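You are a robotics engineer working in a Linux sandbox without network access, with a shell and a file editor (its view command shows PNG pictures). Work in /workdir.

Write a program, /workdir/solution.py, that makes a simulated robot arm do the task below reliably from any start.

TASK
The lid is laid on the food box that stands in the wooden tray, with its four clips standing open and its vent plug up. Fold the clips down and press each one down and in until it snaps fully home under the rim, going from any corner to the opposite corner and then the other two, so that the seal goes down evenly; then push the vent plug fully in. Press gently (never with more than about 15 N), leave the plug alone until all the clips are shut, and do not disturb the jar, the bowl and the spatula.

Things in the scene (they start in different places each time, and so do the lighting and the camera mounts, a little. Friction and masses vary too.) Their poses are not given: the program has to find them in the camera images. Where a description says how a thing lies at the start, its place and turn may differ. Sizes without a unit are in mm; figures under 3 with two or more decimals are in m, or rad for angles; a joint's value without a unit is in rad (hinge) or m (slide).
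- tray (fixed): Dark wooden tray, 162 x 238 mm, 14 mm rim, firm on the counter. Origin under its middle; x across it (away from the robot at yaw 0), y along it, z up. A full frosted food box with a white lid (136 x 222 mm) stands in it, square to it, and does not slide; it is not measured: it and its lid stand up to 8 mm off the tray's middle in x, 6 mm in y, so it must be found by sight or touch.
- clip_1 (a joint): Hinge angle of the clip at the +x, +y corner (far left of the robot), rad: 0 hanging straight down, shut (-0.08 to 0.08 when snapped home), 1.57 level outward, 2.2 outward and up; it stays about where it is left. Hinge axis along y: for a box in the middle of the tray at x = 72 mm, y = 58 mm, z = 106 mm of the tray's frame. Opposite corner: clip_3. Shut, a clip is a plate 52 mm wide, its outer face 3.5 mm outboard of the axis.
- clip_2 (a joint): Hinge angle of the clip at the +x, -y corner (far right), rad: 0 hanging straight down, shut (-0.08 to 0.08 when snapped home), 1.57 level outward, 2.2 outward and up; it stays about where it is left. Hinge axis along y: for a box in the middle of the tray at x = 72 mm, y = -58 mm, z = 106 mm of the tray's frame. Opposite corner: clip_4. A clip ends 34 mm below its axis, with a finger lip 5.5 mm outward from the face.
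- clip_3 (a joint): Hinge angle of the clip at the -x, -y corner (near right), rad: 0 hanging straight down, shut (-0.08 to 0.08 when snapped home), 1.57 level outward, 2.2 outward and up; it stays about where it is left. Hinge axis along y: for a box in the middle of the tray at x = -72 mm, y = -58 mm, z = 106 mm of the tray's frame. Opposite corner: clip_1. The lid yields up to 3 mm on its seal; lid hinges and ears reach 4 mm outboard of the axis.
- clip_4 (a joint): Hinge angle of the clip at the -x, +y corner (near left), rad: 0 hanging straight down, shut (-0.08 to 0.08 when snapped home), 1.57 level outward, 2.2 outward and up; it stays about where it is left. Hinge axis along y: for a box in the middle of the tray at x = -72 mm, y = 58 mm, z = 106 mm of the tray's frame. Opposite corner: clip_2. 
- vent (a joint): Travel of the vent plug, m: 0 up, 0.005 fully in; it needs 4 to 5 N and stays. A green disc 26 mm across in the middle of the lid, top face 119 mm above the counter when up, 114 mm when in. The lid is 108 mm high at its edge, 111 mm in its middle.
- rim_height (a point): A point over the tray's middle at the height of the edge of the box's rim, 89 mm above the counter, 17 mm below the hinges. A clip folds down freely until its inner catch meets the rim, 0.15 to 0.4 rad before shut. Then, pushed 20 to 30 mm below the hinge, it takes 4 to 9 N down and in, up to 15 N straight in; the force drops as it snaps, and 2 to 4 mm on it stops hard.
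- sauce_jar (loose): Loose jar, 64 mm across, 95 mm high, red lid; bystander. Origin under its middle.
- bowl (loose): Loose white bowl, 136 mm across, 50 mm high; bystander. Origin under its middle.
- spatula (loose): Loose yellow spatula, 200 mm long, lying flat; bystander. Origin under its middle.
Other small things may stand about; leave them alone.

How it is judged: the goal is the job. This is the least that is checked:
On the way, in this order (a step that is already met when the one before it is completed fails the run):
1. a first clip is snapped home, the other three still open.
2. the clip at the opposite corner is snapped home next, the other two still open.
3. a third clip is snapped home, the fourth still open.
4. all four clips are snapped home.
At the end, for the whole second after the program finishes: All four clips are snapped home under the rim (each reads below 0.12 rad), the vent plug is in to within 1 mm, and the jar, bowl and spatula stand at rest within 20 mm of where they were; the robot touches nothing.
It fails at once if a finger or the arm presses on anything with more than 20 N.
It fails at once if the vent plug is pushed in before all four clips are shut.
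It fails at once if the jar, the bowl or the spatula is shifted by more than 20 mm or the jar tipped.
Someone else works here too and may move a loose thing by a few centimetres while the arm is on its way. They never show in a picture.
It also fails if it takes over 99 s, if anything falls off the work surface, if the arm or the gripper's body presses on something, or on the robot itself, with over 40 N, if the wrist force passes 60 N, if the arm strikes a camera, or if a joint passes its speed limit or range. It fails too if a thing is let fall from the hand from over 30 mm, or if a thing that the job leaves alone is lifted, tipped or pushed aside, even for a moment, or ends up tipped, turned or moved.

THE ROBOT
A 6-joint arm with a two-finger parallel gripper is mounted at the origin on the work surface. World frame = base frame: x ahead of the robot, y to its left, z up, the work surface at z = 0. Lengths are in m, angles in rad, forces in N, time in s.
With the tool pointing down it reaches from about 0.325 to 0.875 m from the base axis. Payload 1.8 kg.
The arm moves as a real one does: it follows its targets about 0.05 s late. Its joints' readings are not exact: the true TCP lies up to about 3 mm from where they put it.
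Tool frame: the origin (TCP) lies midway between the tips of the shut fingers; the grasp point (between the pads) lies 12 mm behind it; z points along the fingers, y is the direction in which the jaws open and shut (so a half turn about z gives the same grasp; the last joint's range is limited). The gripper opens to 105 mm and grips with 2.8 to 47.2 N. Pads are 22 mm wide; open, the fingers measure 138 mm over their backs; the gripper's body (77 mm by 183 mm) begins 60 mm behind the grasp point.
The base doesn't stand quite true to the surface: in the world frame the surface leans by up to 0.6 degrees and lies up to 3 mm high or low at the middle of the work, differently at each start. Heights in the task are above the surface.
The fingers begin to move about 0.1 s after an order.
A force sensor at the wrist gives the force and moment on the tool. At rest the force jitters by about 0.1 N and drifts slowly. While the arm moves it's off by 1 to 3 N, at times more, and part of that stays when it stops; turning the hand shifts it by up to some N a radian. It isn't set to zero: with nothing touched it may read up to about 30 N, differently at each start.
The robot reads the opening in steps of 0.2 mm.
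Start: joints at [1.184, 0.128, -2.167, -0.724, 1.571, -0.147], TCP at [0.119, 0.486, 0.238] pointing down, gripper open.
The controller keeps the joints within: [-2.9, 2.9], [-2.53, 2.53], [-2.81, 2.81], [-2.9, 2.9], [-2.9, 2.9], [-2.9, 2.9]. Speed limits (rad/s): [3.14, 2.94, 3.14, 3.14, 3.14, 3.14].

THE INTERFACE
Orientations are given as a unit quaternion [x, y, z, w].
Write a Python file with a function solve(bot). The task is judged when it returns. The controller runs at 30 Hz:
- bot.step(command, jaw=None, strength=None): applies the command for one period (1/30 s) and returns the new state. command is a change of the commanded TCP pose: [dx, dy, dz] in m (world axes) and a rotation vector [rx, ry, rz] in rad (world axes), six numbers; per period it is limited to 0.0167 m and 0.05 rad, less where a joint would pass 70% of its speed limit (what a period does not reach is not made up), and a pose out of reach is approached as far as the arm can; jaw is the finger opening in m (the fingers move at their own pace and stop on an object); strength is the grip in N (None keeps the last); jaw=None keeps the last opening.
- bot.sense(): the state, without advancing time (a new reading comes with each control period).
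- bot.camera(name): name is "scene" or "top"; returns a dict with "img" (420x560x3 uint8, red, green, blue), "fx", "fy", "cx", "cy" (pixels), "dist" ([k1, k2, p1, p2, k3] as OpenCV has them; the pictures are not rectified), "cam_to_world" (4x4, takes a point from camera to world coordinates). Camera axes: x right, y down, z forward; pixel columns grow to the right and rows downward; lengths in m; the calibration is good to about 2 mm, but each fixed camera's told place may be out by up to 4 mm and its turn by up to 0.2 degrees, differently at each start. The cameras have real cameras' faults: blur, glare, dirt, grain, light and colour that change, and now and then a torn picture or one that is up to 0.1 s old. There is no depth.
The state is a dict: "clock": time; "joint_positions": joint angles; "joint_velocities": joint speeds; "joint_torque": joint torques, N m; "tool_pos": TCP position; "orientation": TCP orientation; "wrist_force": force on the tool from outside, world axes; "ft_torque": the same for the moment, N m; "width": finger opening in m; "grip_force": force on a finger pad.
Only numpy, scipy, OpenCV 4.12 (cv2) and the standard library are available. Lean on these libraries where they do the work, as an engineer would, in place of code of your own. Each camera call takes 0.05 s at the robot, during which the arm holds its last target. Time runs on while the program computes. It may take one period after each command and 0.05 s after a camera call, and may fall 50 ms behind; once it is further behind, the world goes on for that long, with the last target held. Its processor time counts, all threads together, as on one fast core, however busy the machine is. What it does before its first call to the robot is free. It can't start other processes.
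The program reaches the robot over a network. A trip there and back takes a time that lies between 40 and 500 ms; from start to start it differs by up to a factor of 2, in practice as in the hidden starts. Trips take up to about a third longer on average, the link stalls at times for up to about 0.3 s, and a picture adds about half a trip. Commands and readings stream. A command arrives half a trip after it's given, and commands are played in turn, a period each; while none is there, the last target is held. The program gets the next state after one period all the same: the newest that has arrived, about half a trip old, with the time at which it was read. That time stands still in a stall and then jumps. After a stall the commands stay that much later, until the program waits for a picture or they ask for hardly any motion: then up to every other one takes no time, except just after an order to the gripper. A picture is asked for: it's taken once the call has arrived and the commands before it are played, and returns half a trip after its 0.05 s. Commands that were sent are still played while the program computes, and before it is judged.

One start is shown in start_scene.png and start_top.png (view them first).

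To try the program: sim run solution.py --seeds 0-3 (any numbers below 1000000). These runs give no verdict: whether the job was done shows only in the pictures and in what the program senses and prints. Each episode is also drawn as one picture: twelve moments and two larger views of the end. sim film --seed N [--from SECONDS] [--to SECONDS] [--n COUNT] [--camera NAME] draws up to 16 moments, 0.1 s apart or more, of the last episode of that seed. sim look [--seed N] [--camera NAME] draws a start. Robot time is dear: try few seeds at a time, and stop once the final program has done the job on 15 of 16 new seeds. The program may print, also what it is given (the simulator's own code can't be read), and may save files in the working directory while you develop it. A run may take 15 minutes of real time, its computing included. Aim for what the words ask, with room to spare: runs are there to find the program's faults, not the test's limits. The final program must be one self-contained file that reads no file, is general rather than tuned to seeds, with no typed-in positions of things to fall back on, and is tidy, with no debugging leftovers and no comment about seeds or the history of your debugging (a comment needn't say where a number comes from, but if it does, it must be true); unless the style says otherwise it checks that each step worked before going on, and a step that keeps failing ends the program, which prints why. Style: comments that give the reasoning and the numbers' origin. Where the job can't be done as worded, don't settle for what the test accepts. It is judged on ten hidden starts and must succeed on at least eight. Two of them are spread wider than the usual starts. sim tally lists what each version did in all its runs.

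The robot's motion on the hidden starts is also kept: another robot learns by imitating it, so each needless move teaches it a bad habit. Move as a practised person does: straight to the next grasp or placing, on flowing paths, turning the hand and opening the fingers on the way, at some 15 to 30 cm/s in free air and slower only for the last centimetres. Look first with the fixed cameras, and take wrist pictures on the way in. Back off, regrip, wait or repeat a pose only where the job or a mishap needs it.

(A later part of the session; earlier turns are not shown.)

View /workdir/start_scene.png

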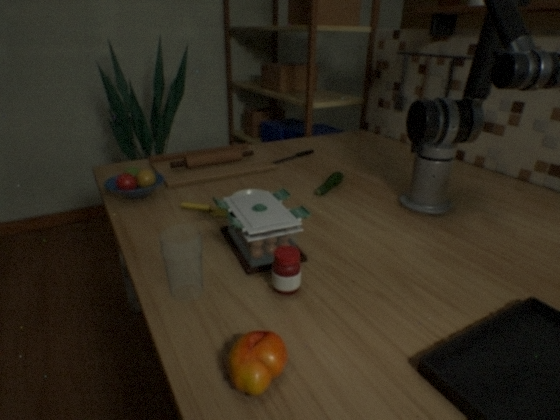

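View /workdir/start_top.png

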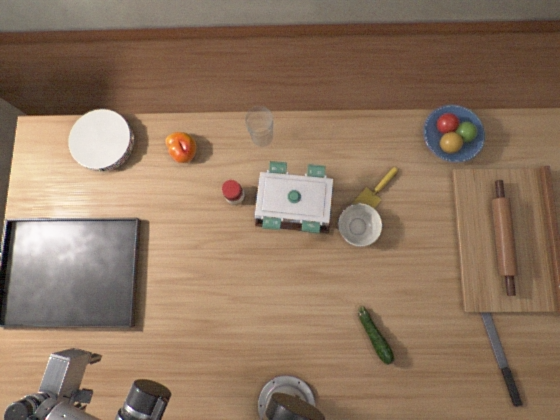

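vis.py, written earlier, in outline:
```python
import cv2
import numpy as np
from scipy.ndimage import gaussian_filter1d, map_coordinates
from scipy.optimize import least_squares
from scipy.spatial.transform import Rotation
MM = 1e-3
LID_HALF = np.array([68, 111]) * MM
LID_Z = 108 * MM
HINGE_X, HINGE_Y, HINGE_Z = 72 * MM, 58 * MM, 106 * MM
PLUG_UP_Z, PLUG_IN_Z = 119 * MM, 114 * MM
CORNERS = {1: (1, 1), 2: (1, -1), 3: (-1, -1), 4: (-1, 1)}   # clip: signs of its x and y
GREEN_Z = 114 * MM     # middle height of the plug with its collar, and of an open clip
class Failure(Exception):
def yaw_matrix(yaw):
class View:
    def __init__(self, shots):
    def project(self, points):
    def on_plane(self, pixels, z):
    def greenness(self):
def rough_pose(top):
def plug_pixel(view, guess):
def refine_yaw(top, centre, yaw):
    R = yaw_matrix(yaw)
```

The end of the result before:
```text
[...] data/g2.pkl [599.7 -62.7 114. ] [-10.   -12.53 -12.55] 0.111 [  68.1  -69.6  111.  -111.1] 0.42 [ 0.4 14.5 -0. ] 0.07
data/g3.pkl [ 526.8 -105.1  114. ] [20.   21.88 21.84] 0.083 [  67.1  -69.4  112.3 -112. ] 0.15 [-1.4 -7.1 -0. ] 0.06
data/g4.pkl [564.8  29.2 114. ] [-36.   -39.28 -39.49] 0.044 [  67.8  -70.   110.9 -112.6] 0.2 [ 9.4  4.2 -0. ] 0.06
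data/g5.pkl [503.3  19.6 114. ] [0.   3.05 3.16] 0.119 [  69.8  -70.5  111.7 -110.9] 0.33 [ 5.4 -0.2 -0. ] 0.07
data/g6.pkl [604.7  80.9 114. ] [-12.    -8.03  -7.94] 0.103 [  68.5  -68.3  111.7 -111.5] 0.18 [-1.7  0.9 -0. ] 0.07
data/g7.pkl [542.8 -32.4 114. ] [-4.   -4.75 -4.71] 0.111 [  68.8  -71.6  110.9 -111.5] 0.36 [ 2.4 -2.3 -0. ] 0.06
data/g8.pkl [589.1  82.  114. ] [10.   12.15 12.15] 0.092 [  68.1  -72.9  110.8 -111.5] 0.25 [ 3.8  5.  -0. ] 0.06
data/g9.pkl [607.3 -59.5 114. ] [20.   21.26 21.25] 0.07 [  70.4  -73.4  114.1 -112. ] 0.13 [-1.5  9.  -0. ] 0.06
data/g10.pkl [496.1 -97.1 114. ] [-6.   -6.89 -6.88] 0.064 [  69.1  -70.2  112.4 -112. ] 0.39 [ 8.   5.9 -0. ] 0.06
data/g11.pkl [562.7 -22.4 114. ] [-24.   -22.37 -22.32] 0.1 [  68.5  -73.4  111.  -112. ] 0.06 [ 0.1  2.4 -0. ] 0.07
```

```bash
cd /workdir; cat > ex1.py <<'E'
import numpy as np, pickle
from scipy.spatial.transform import Rotation as Ro
def solve(bot):
    s=bot.sense(); P=[s['tool_pos'].copy(),Ro.from_quat(s['orientation'])]
    log=[]
    def go(p,R,T):
        n=int(T*30);p0,R0=P;rv=(R*R0.inv()).as_rotvec();l=0
        for i in range(1,n+1):
            u=i/n;u=u**3*(10-15*u+6*u*u)
            log.append(bot.step(np.r_[(p-p0)*(u-l),rv*(u-l)],jaw=0.0));l=u
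        P[:]=[p,R]
        for i in range(8): log.append(bot.step(np.zeros(6)))
    c=bot.camera('scene');cp=c['cam_to_world'][:3,3]
    p=np.array([0.64,0.48,0.33]);v=cp-p;a=np.arctan2(v[1],v[0])
    out=[]
    for yaw,T in ((a+np.pi/2,3),(a,2.2)):
        go(p,Ro.from_euler('z',yaw)*Ro.from_euler('x',np.pi),T)
        out.append(([bot.camera('scene') for _ in range(5)],bot.sense()))
    pickle.dump((out,log),open('data/ex1.pkl','wb'))
E
sim run ex1.py --seeds 8-8
cat > v1.py <<'E'
import pickle
from vis import *
out,log=pickle.load(open('data/ex1.pkl','rb'));ims=[]
for sh,s in out:
    v=View(sh);v.img=np.mean([c['img'] for c in sh],0).astype('f4');R=Rotation.from_quat(s['orientation']).as_matrix();p=s['tool_pos'];print(p,s['width'],s['joint_positions'])
    w=v.pose[:3,3]-p;h=np.cross([0,0,1],w);h/=np.linalg.norm(h)
    a,b=np.meshgrid(np.arange(-100,100,.25),np.arange(150,-25,-.25))
    px=v.project(p+a[...,None]*h*MM+b[...,None]*np.array([0,0,MM])).reshape(*a.shape,2).astype('f4')
    im=cv2.remap(v.img,px,None,cv2.INTER_CUBIC);im=(255*(im.clip(0)/np.percentile(im,99))**.7).clip(0,255).astype('u1')[...,::-1].copy()
    for x in range(0,800,40):
        for y in range(0,700,40): cv2.circle(im,(x,y),2 if (x,y)==(400,600) else 1,(0,255,255),-1)
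    ims.append(im)
cv2.imwrite('pics/grip.png',np.hstack(ims))
E
python3 v1.py; ls pics
```

View /workdir/pics/grip.png

```text
seed 8: ran (9.22 s)
  peaks (forces smoothed over 0.04 s; joint_speed as a share of its limit): {'wrist_N': 2.97, 'joint_speed': 0.43}
seed 8 drawn, picture: /workdir/pics/film_13_8.png
1 run
[0.64025412 0.48053501 0.33094482] 0.000414 [ 0.55184035  0.76437188 -0.85032336 -0.04424759  1.57287024 -1.63302413]
[0.64071999 0.4802596  0.33012193] 0.000414 [ 0.55184144  0.76438485 -0.85374294 -0.04906459  1.57065157 -0.0615351 ]
film_13_8.png
grip.png
look_1.png
m_scene.png
m_top.png
```

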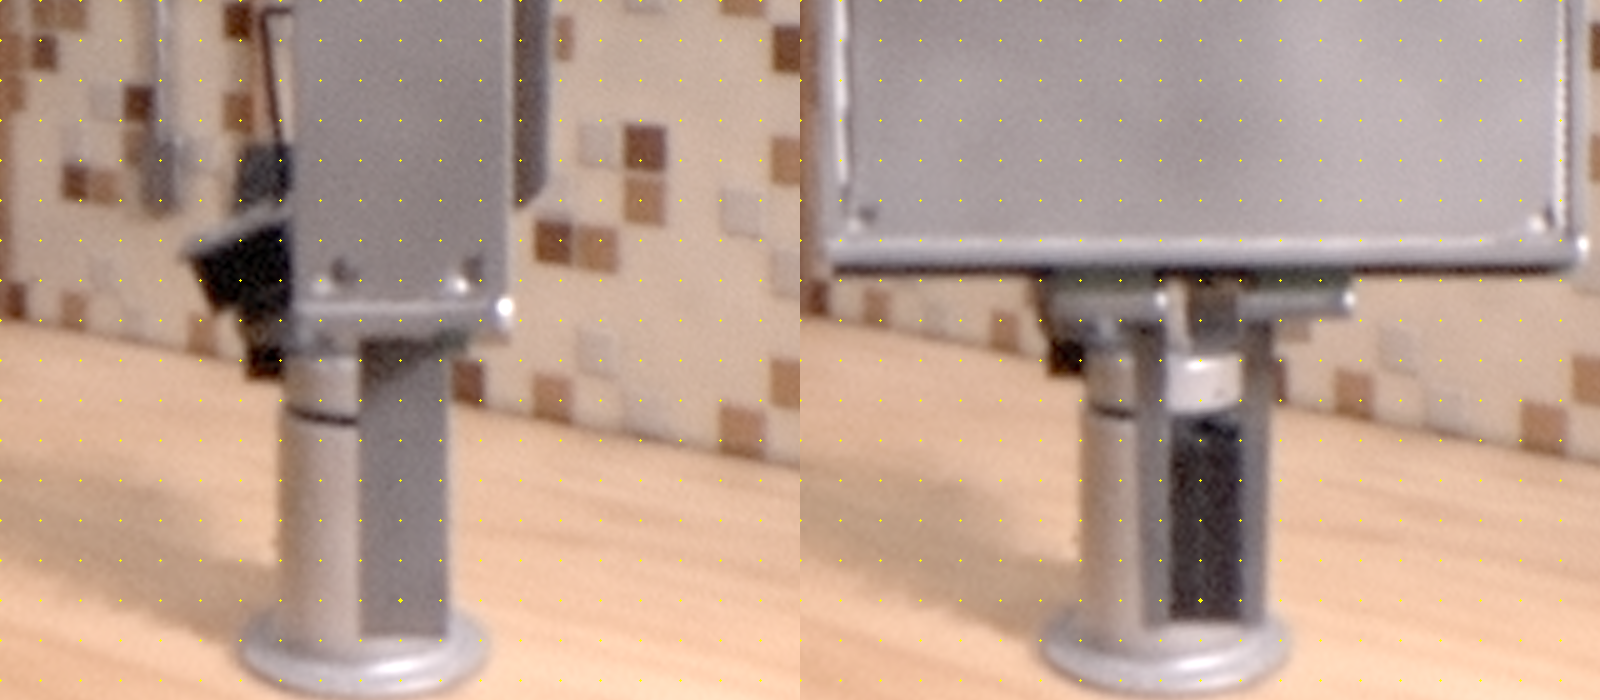

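```bash
cd /workdir; cat > mot.py <<'E'

from scipy.interpolate import CubicSpline
import pickle
DT=1/30
def hand(yaw,lean):
    return Rotation.from_euler("ZYX",[yaw,lean,np.pi])
class Arm:
    def __init__(s,bot):
        s.bot=bot;s.state=bot.sense();s.pos=s.state['tool_pos'].copy();s.rot=Rotation.from_quat(s.state['orientation'])
        y,l,_=s.rot.as_euler('ZYX');s.q=np.r_[s.pos,y,l];s.log=[];s.tag=''
    def step(s,q):
        rot=hand(q[3],q[4])
        s.state=s.bot.step(np.r_[q[:3]-s.q[:3],(rot*s.rot.inv()).as_rotvec()],jaw=0.0,strength=20)
        s.q,s.rot=np.array(q),rot
        s.log.append((s.tag,s.q,s.state))
    def follow(s,way,speeds,v0=0,v1=0,acc=0.6):
        way=np.vstack([s.q,way]);w=np.array([1,1,1,.2,.2])
        knots=np.r_[0,np.cumsum(np.linalg.norm(np.diff(way,axis=0)*w,axis=1))]
        from scipy.interpolate import PchipInterpolator
        sp=PchipInterpolator(knots,way);u=np.linspace(0,knots[-1],600)
        ds=np.linalg.norm(np.diff(sp(u),axis=0)*w,axis=1)
        v=np.array(speeds,float)[np.clip(np.searchsorted(knots,u)-1,0,None)];v[0]=v0;v[-1]=v1
        for i in range(len(ds)): v[i+1]=min(v[i+1],np.sqrt(v[i]**2+2*acc*ds[i]))
        for i in reversed(range(len(ds))): v[i]=min(v[i],np.sqrt(v[i+1]**2+2*acc*ds[i]))
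        t=np.r_[0,np.cumsum(2*ds/(v[1:]+v[:-1]))]
        for q in sp(np.interp(np.linspace(0,t[-1],int(np.ceil(t[-1]/DT))+1)[1:],t,u)): s.step(q)
def solve(bot):
    top=View([bot.camera('top') for _ in range(3)])
    c,y,_=rough_pose(top);p=top.on_plane(plug_pixel(top,c),GREEN_Z)[0];y=refine_yaw(top,p,y)[0]
    p[2]=0;R=yaw_matrix(y);arm=Arm(bot);pics=[]
    def edge(k,u,z,a):
        sx,sy=CORNERS[k];a=np.radians(a)
        l=np.array([sx*(HINGE_X+u*MM+11*MM*np.cos(a)),sy*HINGE_Y,HINGE_Z+z*MM-11*MM*np.sin(a)])
        return np.r_[p+R@l,y,sx*a]
    for k,slope in ((4,0.7),(2,0.7),(1,0.3),(3,1.1)):
        arm.tag=f'go{k}'
        arm.follow([edge(k,-2,48,0)],[.2])
        arm.tag=f'fold{k}'
        arm.follow([edge(k,8,30,0),edge(k,19,17,3),edge(k,22,0,10),edge(k,19,-13,15)],[.06]*4)
        arm.tag=f'wait{k}'
        for i in range(12): arm.step(arm.q)
        f0=np.mean([l[2]['wrist_force'] for l in arm.log[-4:]],0)
        arm.tag=f'press{k}';d=0
        while d<32:
            F=np.linalg.norm(arm.state['wrist_force']-f0)
            if F>13: break
            d+=(8 if F<2 else 3)*DT;n=np.hypot(1,slope)
            u,z=19-d/n,-13-d*slope/n
            arm.step(edge(k,u,z,15))
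        arm.tag=f'back{k}'
        arm.follow([edge(k,u+8,z+8,15),edge(k,u+12,48,5)],[.05,.15])
    arm.follow([edge(3,0,200,0)+[-.1,.25,0,0,0]],[.2])
    pics=[[bot.camera(n) for _ in range(4)] for n in ('top','scene')]
    pickle.dump((p,y,arm.log,pics),open(f'data/ex2_{int(p[0]*1e3)}.pkl','wb'))
E
cat vis.py mot.py > ex2.py; sim run ex2.py --seeds 8-8
cat > pl.py <<'E'
import pickle,sys,glob
from vis import *
p,y,log,pics=pickle.load(open(sys.argv[1],'rb'));R=yaw_matrix(y)
def ed(pos,a,k):
    sx,sy=CORNERS[k];l=(pos-p)@R;a=a*sx
    return np.array([sx*l[0]-HINGE_X-.011*np.cos(a),l[2]-HINGE_Z+.011*np.sin(a)])*1e3
for k in (4,2,1,3):
    f0=np.mean([l[2]['wrist_force'] for l in log if l[0]==f'wait{k}'][-4:],0);print('clip',k)
    L=[l for l in log if l[0][-1]==str(k) and l[0][:2]!='go']
    nb=0
    for i,(t,q,s) in enumerate(L):
        nb+=t[:4]=='back'
        if i%3 or nb>15: continue
        F=(s['wrist_force']-f0)@R*[CORNERS[k][0],1,1]
        print(t,round(s['clock'],2),ed(q[:3],q[4],k).round(1),ed(s['tool_pos'],Rotation.from_quat(s['orientation']).as_euler('ZYX')[1],k).round(1),F.round(1))
E
python3 pl.py data/ex2_*.pkl
```

```text
seed 8: ran (39.22 s)
  peaks (forces smoothed over 0.04 s; joint_speed as a share of its limit): {'wrist_N': 16.24, 'joint_speed': 0.49}
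seed 8 drawn, picture: /workdir/pics/film_14_8.png
1 run
clip 4
fold4 3.79 [-1.9 47.7] [20.1 52.1] [ 0.2 -0.4 -0.2]
fold4 3.9 [ 0.1 43.6] [ 8.6 49.9] [-0.5 -1.2 -0.9]
fold4 4.0 [ 2.9 38.3] [ 1.7 48.3] [ 0.5 -0.5 -0.7]
fold4 4.1 [ 5.9 33.2] [-1.6 48. ] [ 0.6 -0.2 -1. ]
fold4 4.2 [ 9.3 28.3] [-2.3 48.4] [ 1.5  0.2 -1.2]
fold4 4.3 [13.  24.4] [-4.4 48.3] [-0.1 -0.2  0.3]
fold4 4.4 [16.3 21.1] [ 0.5 40.4] [ 0.7  0.3 -0.4]
fold4 4.49 [18.8 17.7] [ 4.9 33.7] [ 0.8 -0.5 -0.6]
fold4 4.6 [19.8 13.9] [ 9.1 28.3] [0.6 0.1 0.1]
fold4 4.7 [20.7 10.6] [12.7 25. ] [ 0.4  0.4 -0.6]
fold4 4.8 [21.3  7.4] [15.9 22. ] [ 0.4  0.3 -0.8]
fold4 4.89 [21.7  4.3] [17.8 19. ] [ 0.5 -0.2 -0.4]
fold4 4.99 [22.   1.2] [18.7 15.2] [ 0.9 -0.1 -0.7]
fold4 5.1 [21.9 -2.2] [19.7 11.4] [1.8 0.2 0.1]
fold4 5.19 [21.4 -5.6] [20.2  8.5] [ 1.6 -0.1  0.3]
fold4 5.3 [20.4 -9. ] [20.6  5.3] [ 1.7 -0.1  0. ]
fold4 5.39 [ 19.3 -12.2] [20.8  2.4] [ 1.5 -0.3 -0.4]
wait4 5.5 [ 19. -13.] [20.5 -1.3] [ 0.8 -0.1 -0. ]
wait4 5.6 [ 19. -13.] [19.8 -4.8] [ 0.6 -0.3  0.3]
wait4 5.69 [ 19. -13.] [18.9 -7.9] [ 0.4 -0.  -0.1]
wait4 5.8 [ 19. -13.] [ 18.5 -12.9] [-0.3  0.4  0.4]
press4 5.9 [ 18.8 -13.2] [ 19.5 -15.6] [ 0.3 -0.3  0.7]
press4 6.0 [ 18.1 -13.6] [ 19.5 -15.3] [ 0.8 -0.4 -0.9]
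press4 6.1 [ 17.5 -14.1] [ 19.2 -14.2] [ 0.9 -0.3 -0.7]
press4 6.2 [ 16.8 -14.5] [ 19.1 -13.9] [ 0.7 -0.3 -1. ]
press4 6.3 [ 16.2 -15. ] [ 19.1 -13.9] [ 0.7 -0.3 -0.9]
press4 6.4 [ 15.5 -15.4] [ 18.5 -13.7] [ 0.8 -0.4 -1.2]
press4 6.5 [ 14.8 -15.9] [ 16.3 -12.6] [ 0.5 -0.5 -0.9]
press4 6.59 [ 14.2 -16.4] [ 14.6 -11.7] [ 0.6 -0.3 -1.1]
press4 6.7 [ 13.7 -16.7] [ 13.6 -11.8] [ 2.2  0.3 -0.6]
press4 6.79 [ 13.2 -17.1] [ 12.9 -12.9] [1.4 0.5 0.5]
press4 6.9 [ 12.5 -17.5] [ 12.7 -14.5] [ 1.3 -0.1  0.5]
press4 7.0 [ 11.8 -18. ] [ 12.4 -15.6] [1.2 0.2 0.5]
press4 7.1 [ 11.2 -18.5] [ 11.8 -16.4] [1.4 0.6 0.4]
press4 7.2 [ 10.5 -18.9] [ 11.2 -17.1] [1.7 0.4 0.4]
press4 7.29 [  9.9 -19.4] [ 10.7 -17.6] [1.5 0.4 0. ]
press4 7.4 [  9.2 -19.8] [ 10.  -18.1] [2.  0.4 0.2]
press4 7.5 [  8.8 -20.1] [  9.3 -18.6] [1.8 0.6 0.7]
press4 7.6 [  8.2 -20.6] [  8.8 -19.1] [1.7 0.4 0.5]
press4 7.7 [  7.5 -21. ] [  8.3 -19.3] [ 2.1 -0.8  0. ]
press4 7.8 [  7.3 -21.2] [  7.9 -19.9] [ 4.3 -2.7  1.2]
press4 7.89 [  7.  -21.4] [  7.5 -20.4] [ 5.2 -3.5  1.4]
press4 7.99 [  6.8 -21.5] [  7.3 -20.6] [ 5.8 -3.7  2. ]
press4 8.1 [  6.5 -21.7] [  7.1 -20.8] [ 6.3 -3.8  2. ]
press4 8.19 [  6.3 -21.9] [  6.9 -21. ] [ 6.2 -4.1  1.7]
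press4 8.3 [  6.1 -22.1] [  6.6 -21.2] [ 6.  -3.9  1.6]
press4 8.4 [  5.8 -22.2] [  6.4 -21.4] [ 6.3 -3.9  1.8]
press4 8.5 [  5.6 -22.4] [  6.1 -21.5] [ 6.  -3.5  1.4]
press4 8.6 [  5.3 -22.6] [  5.9 -21.7] [ 5.8 -3.6  1.6]
press4 8.7 [  5.1 -22.7] [  5.6 -21.9] [ 5.5 -3.2  1.4]
press4 8.8 [  4.8 -22.9] [  5.3 -22. ] [ 5.1 -2.8  1.1]
press4 8.9 [  4.6 -23.1] [  5.  -22.2] [ 4.6 -2.3  0.9]
press4 9.0 [  4.3 -23.3] [  4.7 -22.3] [ 4.2 -2.4  0.5]
press4 9.1 [  4.1 -23.4] [  4.3 -22.4] [ 3.7 -2.2  0.1]
press4 9.2 [  3.8 -23.6] [  3.9 -22.4] [ 3.  -1.8 -0.1]
press4 9.3 [  3.6 -23.8] [  3.5 -22.5] [ 2.4 -0.9  0. ]
press4 9.4 [  3.4 -24. ] [  3.2 -22.6] [ 1.8 -0.5 -0. ]
press4 9.5 [  2.8 -24.3] [  3.  -22.8] [ 2.   0.1 -0.1]
press4 9.6 [  2.5 -24.6] [  2.8 -23. ] [3.8 0.1 1.4]
press4 9.69 [  2.2 -24.8] [  2.6 -23.4] [7.7 0.  4.2]
press4 9.8 [  2.  -24.9] [  2.5 -23.8] [ 8.9 -0.2  5.1]
press4 9.9 [  1.7 -25.1] [  2.4 -23.9] [11.  -0.3  6.6]
back4 9.99 [  2.7 -24.3] [  2.4 -24.1] [12.8 -0.4  7.7]
back4 10.09 [  6.5 -21.3] [  2.3 -24.2] [14.2 -0.4  8.5]
back4 10.2 [  9.6 -17.4] [  2.3 -24.2] [12.3 -0.6  7.4]
back4 10.3 [10.8 -9.8] [  5.  -23.5] [ 0.3  0.2 -1. ]
back4 10.39 [12.2  2.9] [  8.4 -19.2] [ 0.5  0.6 -1.2]
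clip 2
fold2 12.32 [-1.9 47.7] [-6.7 47.7] [-0.1  0.8 -1. ]
fold2 12.43 [ 0.1 43.6] [-1.8 47.5] [-0.2 -0.1 -0.8]
fold2 12.53 [ 2.9 38.3] [-1.2 47.7] [-0.8  0.2 -0.8]
fold2 12.62 [ 5.9 33.2] [-0.2 44.5] [-0.9  0.4 -0.7]
fold2 12.73 [ 9.3 28.3] [ 2.9 37.2] [-0.4  0.2 -1.1]
fold2 12.83 [13.  24.4] [ 6.1 30.9] [-0.6  0.4 -0.9]
fold2 12.93 [16.3 21.1] [ 9.7 26.9] [-0.7  0.5 -2.1]
fold2 13.03 [18.8 17.7] [15.4 24.9] [-0.3 -0.  -1.6]
fold2 13.12 [19.8 13.9] [18. 22.] [-0.1  0.3 -1.3]
fold2 13.22 [20.7 10.6] [20.2 18.7] [-0.1  0.9 -0.4]
fold2 13.32 [21.3  7.4] [21.1 15.1] [0.  1.  0.3]
fold2 13.43 [21.7  4.3] [22.  12.1] [0.1 0.4 0.3]
fold2 13.53 [22.   1.2] [22.7  9.1] [ 0.7 -0.8  0.3]
fold2 13.62 [21.9 -2.2] [23.1  6. ] [0.5 0.2 0.8]
fold2 13.73 [21.4 -5.6] [23.3  2.4] [-0.4  0.3 -0. ]
fold2 13.83 [20.4 -9. ] [23.  -1.2] [0.6 0.1 0.2]
fold2 13.93 [ 19.3 -12.2] [22.3 -4.7] [0.2 0.5 0.5]
wait2 14.03 [ 19. -13.] [21.3 -8.2] [-0.7  0.4  0.4]
wait2 14.13 [ 19. -13.] [ 20.  -11.6] [-0.7 -0.4  0.2]
wait2 14.23 [ 19. -13.] [ 19.6 -12.8] [-0.1 -0.2  0.1]
wait2 14.33 [ 19. -13.] [ 19.9 -12.8] [-0.1  0.   0. ]
press2 14.43 [ 18.8 -13.2] [ 19.7 -13. ] [ 0.1 -0.5 -0.2]
press2 14.53 [ 18.1 -13.6] [ 19.7 -13. ] [-0.  -0.3  0.3]
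press2 14.63 [ 17.5 -14.1] [ 19.8 -13. ] [ 0.  -0.4  0.1]
press2 14.73 [ 16.8 -14.5] [ 19.3 -13.4] [ 0.8 -0.3  0.3]
press2 14.83 [ 16.2 -15. ] [ 16.8 -15.7] [ 0.7 -0.4 -0.9]
press2 14.93 [ 15.5 -15.4] [ 16.1 -15.9] [ 0.8  0.1 -0.8]
press2 15.03 [ 14.8 -15.9] [ 15.8 -15.3] [ 0.6  0.1 -0.6]
press2 15.12 [ 14.2 -16.4] [ 15.5 -15. ] [ 1.4  0.1 -0.8]
press2 15.22 [ 13.5 -16.8] [ 15.  -15.2] [ 1.5 -0.3 -0.7]
press2 15.32 [ 12.9 -17.3] [ 14.3 -15.7] [ 1.4 -0.5 -0.5]
press2 15.43 [ 12.2 -17.7] [ 13.6 -16.3] [ 1.1 -0.6 -0.4]
press2 15.53 [ 11.6 -18.2] [ 13.  -16.7] [ 1.  -0.6 -0. ]
press2 15.62 [ 10.9 -18.7] [ 12.4 -17.1] [ 1.2 -0.7 -0. ]
press2 15.73 [ 10.3 -19.1] [ 11.6 -17.6] [ 1.  -0.9 -0.3]
press2 15.83 [  9.6 -19.6] [ 11. -18.] [ 0.9 -0.9  0.1]
press2 15.93 [  9. -20.] [ 10.4 -18.4] [ 1.1 -0.8  0.3]
press2 16.02 [  8.3 -20.5] [  9.8 -18.9] [ 0.9 -0.7  0.2]
press2 16.13 [  7.6 -21. ] [  9.1 -19.4] [ 0.8 -0.6  0.3]
press2 16.23 [  7.  -21.4] [  8.6 -19.8] [ 1.8 -0.9  0.6]
press2 16.33 [  6.7 -21.6] [  8.4 -19.9] [4.1 1.4 0.6]
press2 16.43 [  6.5 -21.8] [  8.2 -19.9] [5.8 3.9 0. ]
press2 16.52 [  6.2 -21.9] [  8.2 -20. ] [6.3 4.  0.4]
press2 16.63 [  6.  -22.1] [  8.1 -20. ] [7.  3.6 0.1]
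press2 16.73 [  5.8 -22.3] [  8.1 -20. ] [7.7 3.4 0.4]
press2 16.83 [  5.5 -22.4] [  8.1 -20. ] [8.4 3.2 0.1]
press2 16.93 [  5.3 -22.6] [  8. -20.] [9.1 3.2 0.2]
press2 17.02 [  5.  -22.8] [  8. -20.] [9.8 3.  0.1]
press2 17.13 [  4.8 -23. ] [  8. -20.] [10.7  3.2  0.2]
press2 17.23 [  4.5 -23.1] [  7.9 -20.1] [11.3  2.6 -0.3]
press2 17.33 [  4.3 -23.3] [  7.8 -20.2] [11.9  2.5 -0.3]
press2 17.43 [  4.  -23.5] [  7.8 -20.2] [12.8  2.3 -0.5]
back2 17.53 [  6.3 -21.7] [  7.8 -20.2] [13.5  2.2 -0.7]
back2 17.63 [ 10.1 -18.6] [  7.8 -20.2] [13.6  2.2 -1. ]
back2 17.73 [ 12.3 -14. ] [  8.  -18.9] [ 1.6  0.8 -1.7]
back2 17.83 [13.6 -4.9] [ 10.1 -15.3] [ 0.   0.5 -0.8]
back2 17.93 [14.9  8.2] [ 11.1 -12. ] [-0.5 -0.2 -1.4]
clip 1
fold1 19.37 [-1.9 47.7] [-1.4 48.6] [-0.4  0.2 -0.6]
fold1 19.46 [ 0.1 43.6] [-1.9 48.6] [-1.   0.2 -0.7]
fold1 19.57 [ 2.9 38.3] [-1.  49.3] [-0.7 -0.4 -0.6]
fold1 19.67 [ 5.9 33.2] [-0.  44.6] [-1.   0.1 -0.1]
fold1 19.76 [ 9.3 28.3] [ 2.6 37.4] [-1.1 -0.7 -0.6]
fold1 19.87 [13.  24.4] [ 6.7 30. ] [-0.9 -0.2 -0.8]
fold1 19.97 [16.3 21.1] [12.4 26.6] [-0.9 -0.4 -0.2]
fold1 20.06 [18.8 17.7] [16.3 23.9] [-1.2  0.2 -0.6]
fold1 20.16 [19.8 13.9] [19.5 21. ] [-1.1 -0.1 -0.6]
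fold1 20.27 [20.7 10.6] [21.3 17. ] [-0.6 -0.6 -0.3]
fold1 20.37 [21.3  7.4] [22.4 13.7] [ 0.1 -0.8  0.5]
fold1 20.47 [21.7  4.3] [23.3 10.8] [-0.3  0.1 -0.1]
fold1 20.57 [22.   1.2] [23.9  7.8] [ 0.1 -0.3  0.5]
fold1 20.66 [21.9 -2.2] [24.2  4.9] [ 0.4 -0.2  0.2]
fold1 20.77 [21.4 -5.6] [24.3  1.3] [-0.1 -0.3  0.3]
fold1 20.86 [20.4 -9. ] [24. -2.] [ 0.2 -0.3  0.2]
fold1 20.96 [ 19.3 -12.2] [23.2 -5.5] [ 0.2 -0.7  0.2]
wait1 21.07 [ 19. -13.] [22.  -9.3] [-0.6 -0.   0.5]
wait1 21.17 [ 19. -13.] [ 20.6 -12.4] [-0.3 -0.3  0.2]
wait1 21.27 [ 19. -13.] [ 20.2 -12.8] [-0.2 -0.2 -0.1]
wait1 21.36 [ 19. -13.] [ 19.9 -12.9] [-0.1  0.  -0.2]
press1 21.46 [ 18.7 -13.1] [ 19.7 -13. ] [-0.  -0.2 -0. ]
press1 21.56 [ 18.  -13.3] [ 19.6 -13.1] [ 0.  -0.1 -0. ]
press1 21.67 [ 17.2 -13.5] [ 19.6 -13.1] [-0.1  0.   0. ]
press1 21.77 [ 16.4 -13.8] [ 19.4 -13.2] [ 0.4 -0.2  0.3]
press1 21.87 [ 15.7 -14. ] [ 17.  -14.5] [ 0.8 -0.5 -0.5]
press1 21.97 [ 14.9 -14.2] [ 15.8 -14.3] [ 0.7 -0.8 -0.6]
press1 22.07 [ 14.1 -14.5] [ 15.3 -13.7] [ 1.3 -0.6 -0.6]
press1 22.17 [ 13.4 -14.7] [ 14.8 -13.5] [ 1.3 -0.8 -0.4]
press1 22.27 [ 12.6 -14.9] [ 14.  -13.7] [ 1.4 -0.6 -0.6]
press1 22.37 [ 11.8 -15.1] [ 13.2 -14. ] [ 1.7 -0.7 -0.9]
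press1 22.47 [ 11.6 -15.2] [ 12.4 -14.3] [ 1.8 -0.6 -1. ]
press1 22.57 [ 11.3 -15.3] [ 11.8 -14.3] [ 1.8 -0.5 -1. ]
press1 22.67 [ 11.  -15.4] [ 11.7 -14.4] [ 1.9 -0.6 -1. ]
press1 22.77 [ 10.7 -15.5] [ 11.4 -14.6] [ 1.8 -0.8 -1. ]
press1 22.87 [ 10.4 -15.6] [ 11.1 -14.6] [ 1.8 -0.8 -1.1]
press1 22.97 [ 10.1 -15.7] [ 10.8 -14.7] [ 1.7 -0.7 -1. ]
press1 23.07 [  9.8 -15.7] [ 10.5 -14.8] [ 1.7 -0.7 -1.1]
press1 23.17 [  9.5 -15.8] [ 10.2 -14.9] [ 1.7 -0.7 -1. ]
press1 23.27 [  9.3 -15.9] [  9.9 -14.9] [ 1.9 -0.6 -1. ]
press1 23.36 [  9. -16.] [  9.7 -15. ] [ 1.9 -0.7 -1.2]
press1 23.47 [  8.7 -16.1] [  9.3 -15.1] [ 1.8 -0.7 -1.2]
press1 23.57 [  8.4 -16.2] [  9.1 -15.2] [ 1.8 -0.9 -1.2]
press1 23.67 [  8.1 -16.3] [  8.8 -15.3] [ 1.8 -0.7 -1.3]
press1 23.77 [  7.8 -16.4] [  8.5 -15.4] [ 1.8 -0.9 -1.4]
press1 23.87 [  7.5 -16.4] [  8.2 -15.5] [ 1.7 -0.5 -1.5]
press1 23.97 [  7.3 -16.5] [  8.  -15.5] [ 2.6 -0.5 -1.8]
press1 24.06 [  7.  -16.6] [  7.9 -15.5] [ 3.9 -0.6 -2.4]
press1 24.17 [  6.7 -16.7] [  7.8 -15.4] [ 5.4 -0.7 -3. ]
press1 24.27 [  6.4 -16.8] [  7.8 -15.4] [ 6.7 -0.6 -3.6]
press1 24.36 [  6.1 -16.9] [  7.7 -15.3] [ 7.4 -0.6 -3.7]
press1 24.47 [  5.8 -17. ] [  7.7 -15.3] [ 8.9 -0.7 -4.2]
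press1 24.56 [  5.5 -17. ] [  7.6 -15.2] [ 9.7 -0.8 -4.6]
press1 24.67 [  5.2 -17.1] [  7.6 -15.2] [11.2 -0.9 -5.3]
press1 24.77 [  5.  -17.2] [  7.5 -15.1] [11.9 -0.9 -5.3]
back1 24.87 [  7.2 -15.4] [  7.5 -15. ] [13.1 -0.9 -5.9]
back1 24.96 [ 11.  -12.3] [  7.5 -15. ] [12.2 -0.8 -4.7]
back1 25.07 [13.2 -7.8] [  7.8 -13.6] [-0.4 -0.3 -1.2]
back1 25.17 [14.6  1.2] [11.1 -9. ] [-0.2 -0.4 -0.4]
back1 25.26 [16.  13.9] [12.4 -5.8] [ 0.1 -0.1 -1.1]
clip 3
fold3 27.16 [-1.9 47.7] [-5.3 49.5] [-0.1 -0.4  0. ]
fold3 27.26 [ 0.1 43.6] [-2.2 49.3] [-0.  -0.1  0.2]
fold3 27.37 [ 2.9 38.3] [-2.3 49.9] [-0.8 -0.1  0.8]
fold3 27.47 [ 5.9 33.2] [-0.1 46. ] [-0.6  0.7  0.7]
fold3 27.57 [ 9.3 28.3] [ 3.9 38.3] [-0.2 -0.2  0.1]
fold3 27.67 [13.  24.4] [ 7.6 31.4] [-0.2  0.5  0.4]
fold3 27.77 [16.3 21.1] [11.1 26.9] [-0.2  0.3  0. ]
fold3 27.87 [18.8 17.7] [14.7 23.7] [-0.1  0.1  0.7]
fold3 27.96 [19.8 13.9] [17.3 21. ] [0.2 0.1 0.3]
fold3 28.07 [20.7 10.6] [18.9 17.4] [ 1.1 -0.   1.8]
fold3 28.17 [21.3  7.4] [19.9 13.6] [ 0.7 -0.4  1.4]
fold3 28.27 [21.7  4.3] [20.6 10.2] [ 0.8 -0.4  0.9]
fold3 28.37 [22.   1.2] [21.1  7.2] [ 0.6 -0.2  0.5]
fold3 28.47 [21.9 -2.2] [21.4  4.1] [ 0.7 -0.2  0.8]
fold3 28.57 [21.4 -5.6] [21.5  0.9] [ 0.1 -0.4  0.6]
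fold3 28.66 [20.4 -9. ] [21.1 -2.2] [-0.2  0.1  0.5]
fold3 28.77 [ 19.3 -12.2] [20.3 -5.9] [ 0.1 -0.3  0.8]
wait3 28.83 [ 19. -13.] [19.5 -8.2] [-0.1 -0.1  1.1]
wait3 28.97 [ 19. -13.] [ 19.8 -14.6] [-0.7  0.1  0.8]
wait3 29.06 [ 19. -13.] [ 19.8 -15. ] [ 0.  -0.1 -0. ]
wait3 29.16 [ 19. -13.] [ 19.8 -15. ] [ 0.  -0.1  0.2]
press3 29.27 [ 18.8 -13.2] [ 19.6 -14.3] [-0.2 -0.1 -0.1]
press3 29.37 [ 18.3 -13.8] [ 19.2 -13.2] [-0.2 -0.1 -0.4]
press3 29.46 [ 17.7 -14.4] [ 19.2 -13. ] [-0.3 -0.1 -0.3]
press3 29.56 [ 17.2 -15. ] [ 19.2 -13. ] [-0.3 -0.1 -0.4]
press3 29.66 [ 16.7 -15.6] [ 19.1 -13. ] [-0.1 -0.  -0.6]
press3 29.77 [ 16.1 -16.2] [ 18.1 -12.3] [-0.2  0.1 -0.5]
press3 29.87 [ 15.6 -16.7] [ 16.8 -13.2] [-0.  -0.5 -0.2]
press3 29.97 [ 15.1 -17.3] [ 16.1 -14.6] [0.5 0.4 1.1]
press3 30.06 [ 14.5 -17.9] [ 15.6 -15.7] [0.4 0.2 1.3]
press3 30.17 [ 14.  -18.5] [ 15.  -16.6] [0.6 0.5 1.3]
press3 30.27 [ 13.4 -19.1] [ 14.4 -17.3] [ 0.9 -1.1  0.6]
press3 30.36 [ 12.9 -19.7] [ 13.7 -17.9] [ 1.1 -1.1  0.7]
press3 30.47 [ 12.4 -20.3] [ 13.  -18.6] [ 1.  -1.   0.7]
press3 30.56 [ 11.8 -20.9] [ 12.4 -19.1] [ 0.7 -1.1  0.5]
press3 30.66 [ 11.3 -21.5] [ 11.7 -19.6] [ 0.6 -1.   0.6]
press3 30.77 [ 10.7 -22.1] [ 11.1 -20.2] [ 0.5 -0.7  0.6]
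press3 30.86 [ 10.2 -22.7] [ 10.6 -20.8] [ 0.7 -0.3  0.8]
press3 30.97 [  9.7 -23.3] [ 10.  -21.5] [0.8 0.2 0.8]
press3 31.07 [  9.1 -23.9] [  9.6 -22.1] [0.8 0.  0.8]
press3 31.17 [  8.6 -24.4] [  9.  -22.7] [1.7 0.5 1.9]
press3 31.27 [  8.4 -24.7] [  8.5 -23.2] [2.9 0.7 2.9]
press3 31.37 [  8.2 -24.9] [  8.2 -23.7] [3.  0.6 3.2]
press3 31.46 [  8.  -25.1] [  8.1 -23.9] [3.2 0.6 3.1]
press3 31.57 [  7.8 -25.3] [  7.8 -24.1] [3.2 0.8 3.3]
press3 31.67 [  7.6 -25.6] [  7.6 -24.3] [3.5 0.9 3.4]
press3 31.77 [  7.4 -25.8] [  7.4 -24.6] [3.2 0.7 3.2]
press3 31.87 [  7.2 -26. ] [  7.2 -24.8] [3.4 0.7 3.1]
press3 31.96 [  7.  -26.2] [  7.1 -25.1] [3.  0.5 2.7]
press3 32.07 [  6.8 -26.4] [  6.8 -25.3] [3.1 0.1 2.9]
press3 32.17 [  6.6 -26.7] [  6.6 -25.6] [3.2 0.  2.7]
press3 32.27 [  6.4 -26.9] [  6.4 -25.7] [3.  0.  2.2]
press3 32.37 [  6.2 -27.1] [  6.1 -25.8] [2.5 0.  2. ]
press3 32.47 [  6.  -27.3] [  5.8 -26. ] [ 2.5 -0.2  1.9]
press3 32.57 [  5.8 -27.6] [  5.7 -26.2] [ 2.2 -0.2  1.6]
press3 32.66 [  5.6 -27.8] [  5.5 -26.5] [ 2.1 -0.2  1.5]
press3 32.76 [  5.4 -28. ] [  5.3 -26.7] [ 1.9 -0.6  1.4]
press3 32.86 [  5.2 -28.2] [  5.1 -27. ] [ 1.8 -0.4  1. ]
press3 32.96 [  5.  -28.4] [  5.  -27.2] [ 1.6 -0.5  0.9]
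press3 33.06 [  4.4 -29. ] [  4.8 -27.5] [ 1.5 -0.4  1. ]
press3 33.17 [  3.9 -29.6] [  4.4 -27.8] [ 1.1 -0.3  0.7]
press3 33.27 [  3.3 -30.2] [  3.8 -28.6] [ 1.3 -0.3  0.7]
press3 33.36 [  3.  -30.6] [  3.5 -29. ] [5.9 0.8 4.5]
back3 33.47 [  3.2 -30.5] [  3.2 -29.3] [10.8  1.4  9.7]
back3 33.56 [  6.5 -27.9] [  3.1 -29.3] [12.2  1.7 11. ]
back3 33.67 [ 10.1 -24.5] [  3.1 -29.3] [11.9  1.7  8.8]
back3 33.77 [ 11.5 -18.6] [  5.3 -28.4] [-0.3 -0.5 -0.5]
back3 33.87 [12.9 -7.2] [  8.2 -23. ] [-0.5 -0.4 -0.1]
```

View /workdir/pics/film_14_8.png

```bash
cd /workdir; cat > endv.py <<'E'
import pickle,sys
from vis import *
rows=[]
for f in sys.argv[1:]:
    p,y,log,pics=pickle.load(open(f,'rb'));ims=[]
    for sh in pics:
        v=View(sh);x,yy=v.project(p+[0,0,.1])[0].astype(int)
        im=np.mean([c['img'] for c in sh],0)[yy-45:yy+45,x-60:x+60,::-1];im=im*240/np.percentile(im,99)
        ims.append(cv2.resize(im.clip(0,255).astype('u1'),None,fx=6,fy=6,interpolation=cv2.INTER_CUBIC))
    rows.append(np.hstack(ims))
cv2.imwrite('pics/end.png',np.vstack(rows))
E
python3 endv.py data/ex2_*.pkl
```

View /workdir/pics/end.png

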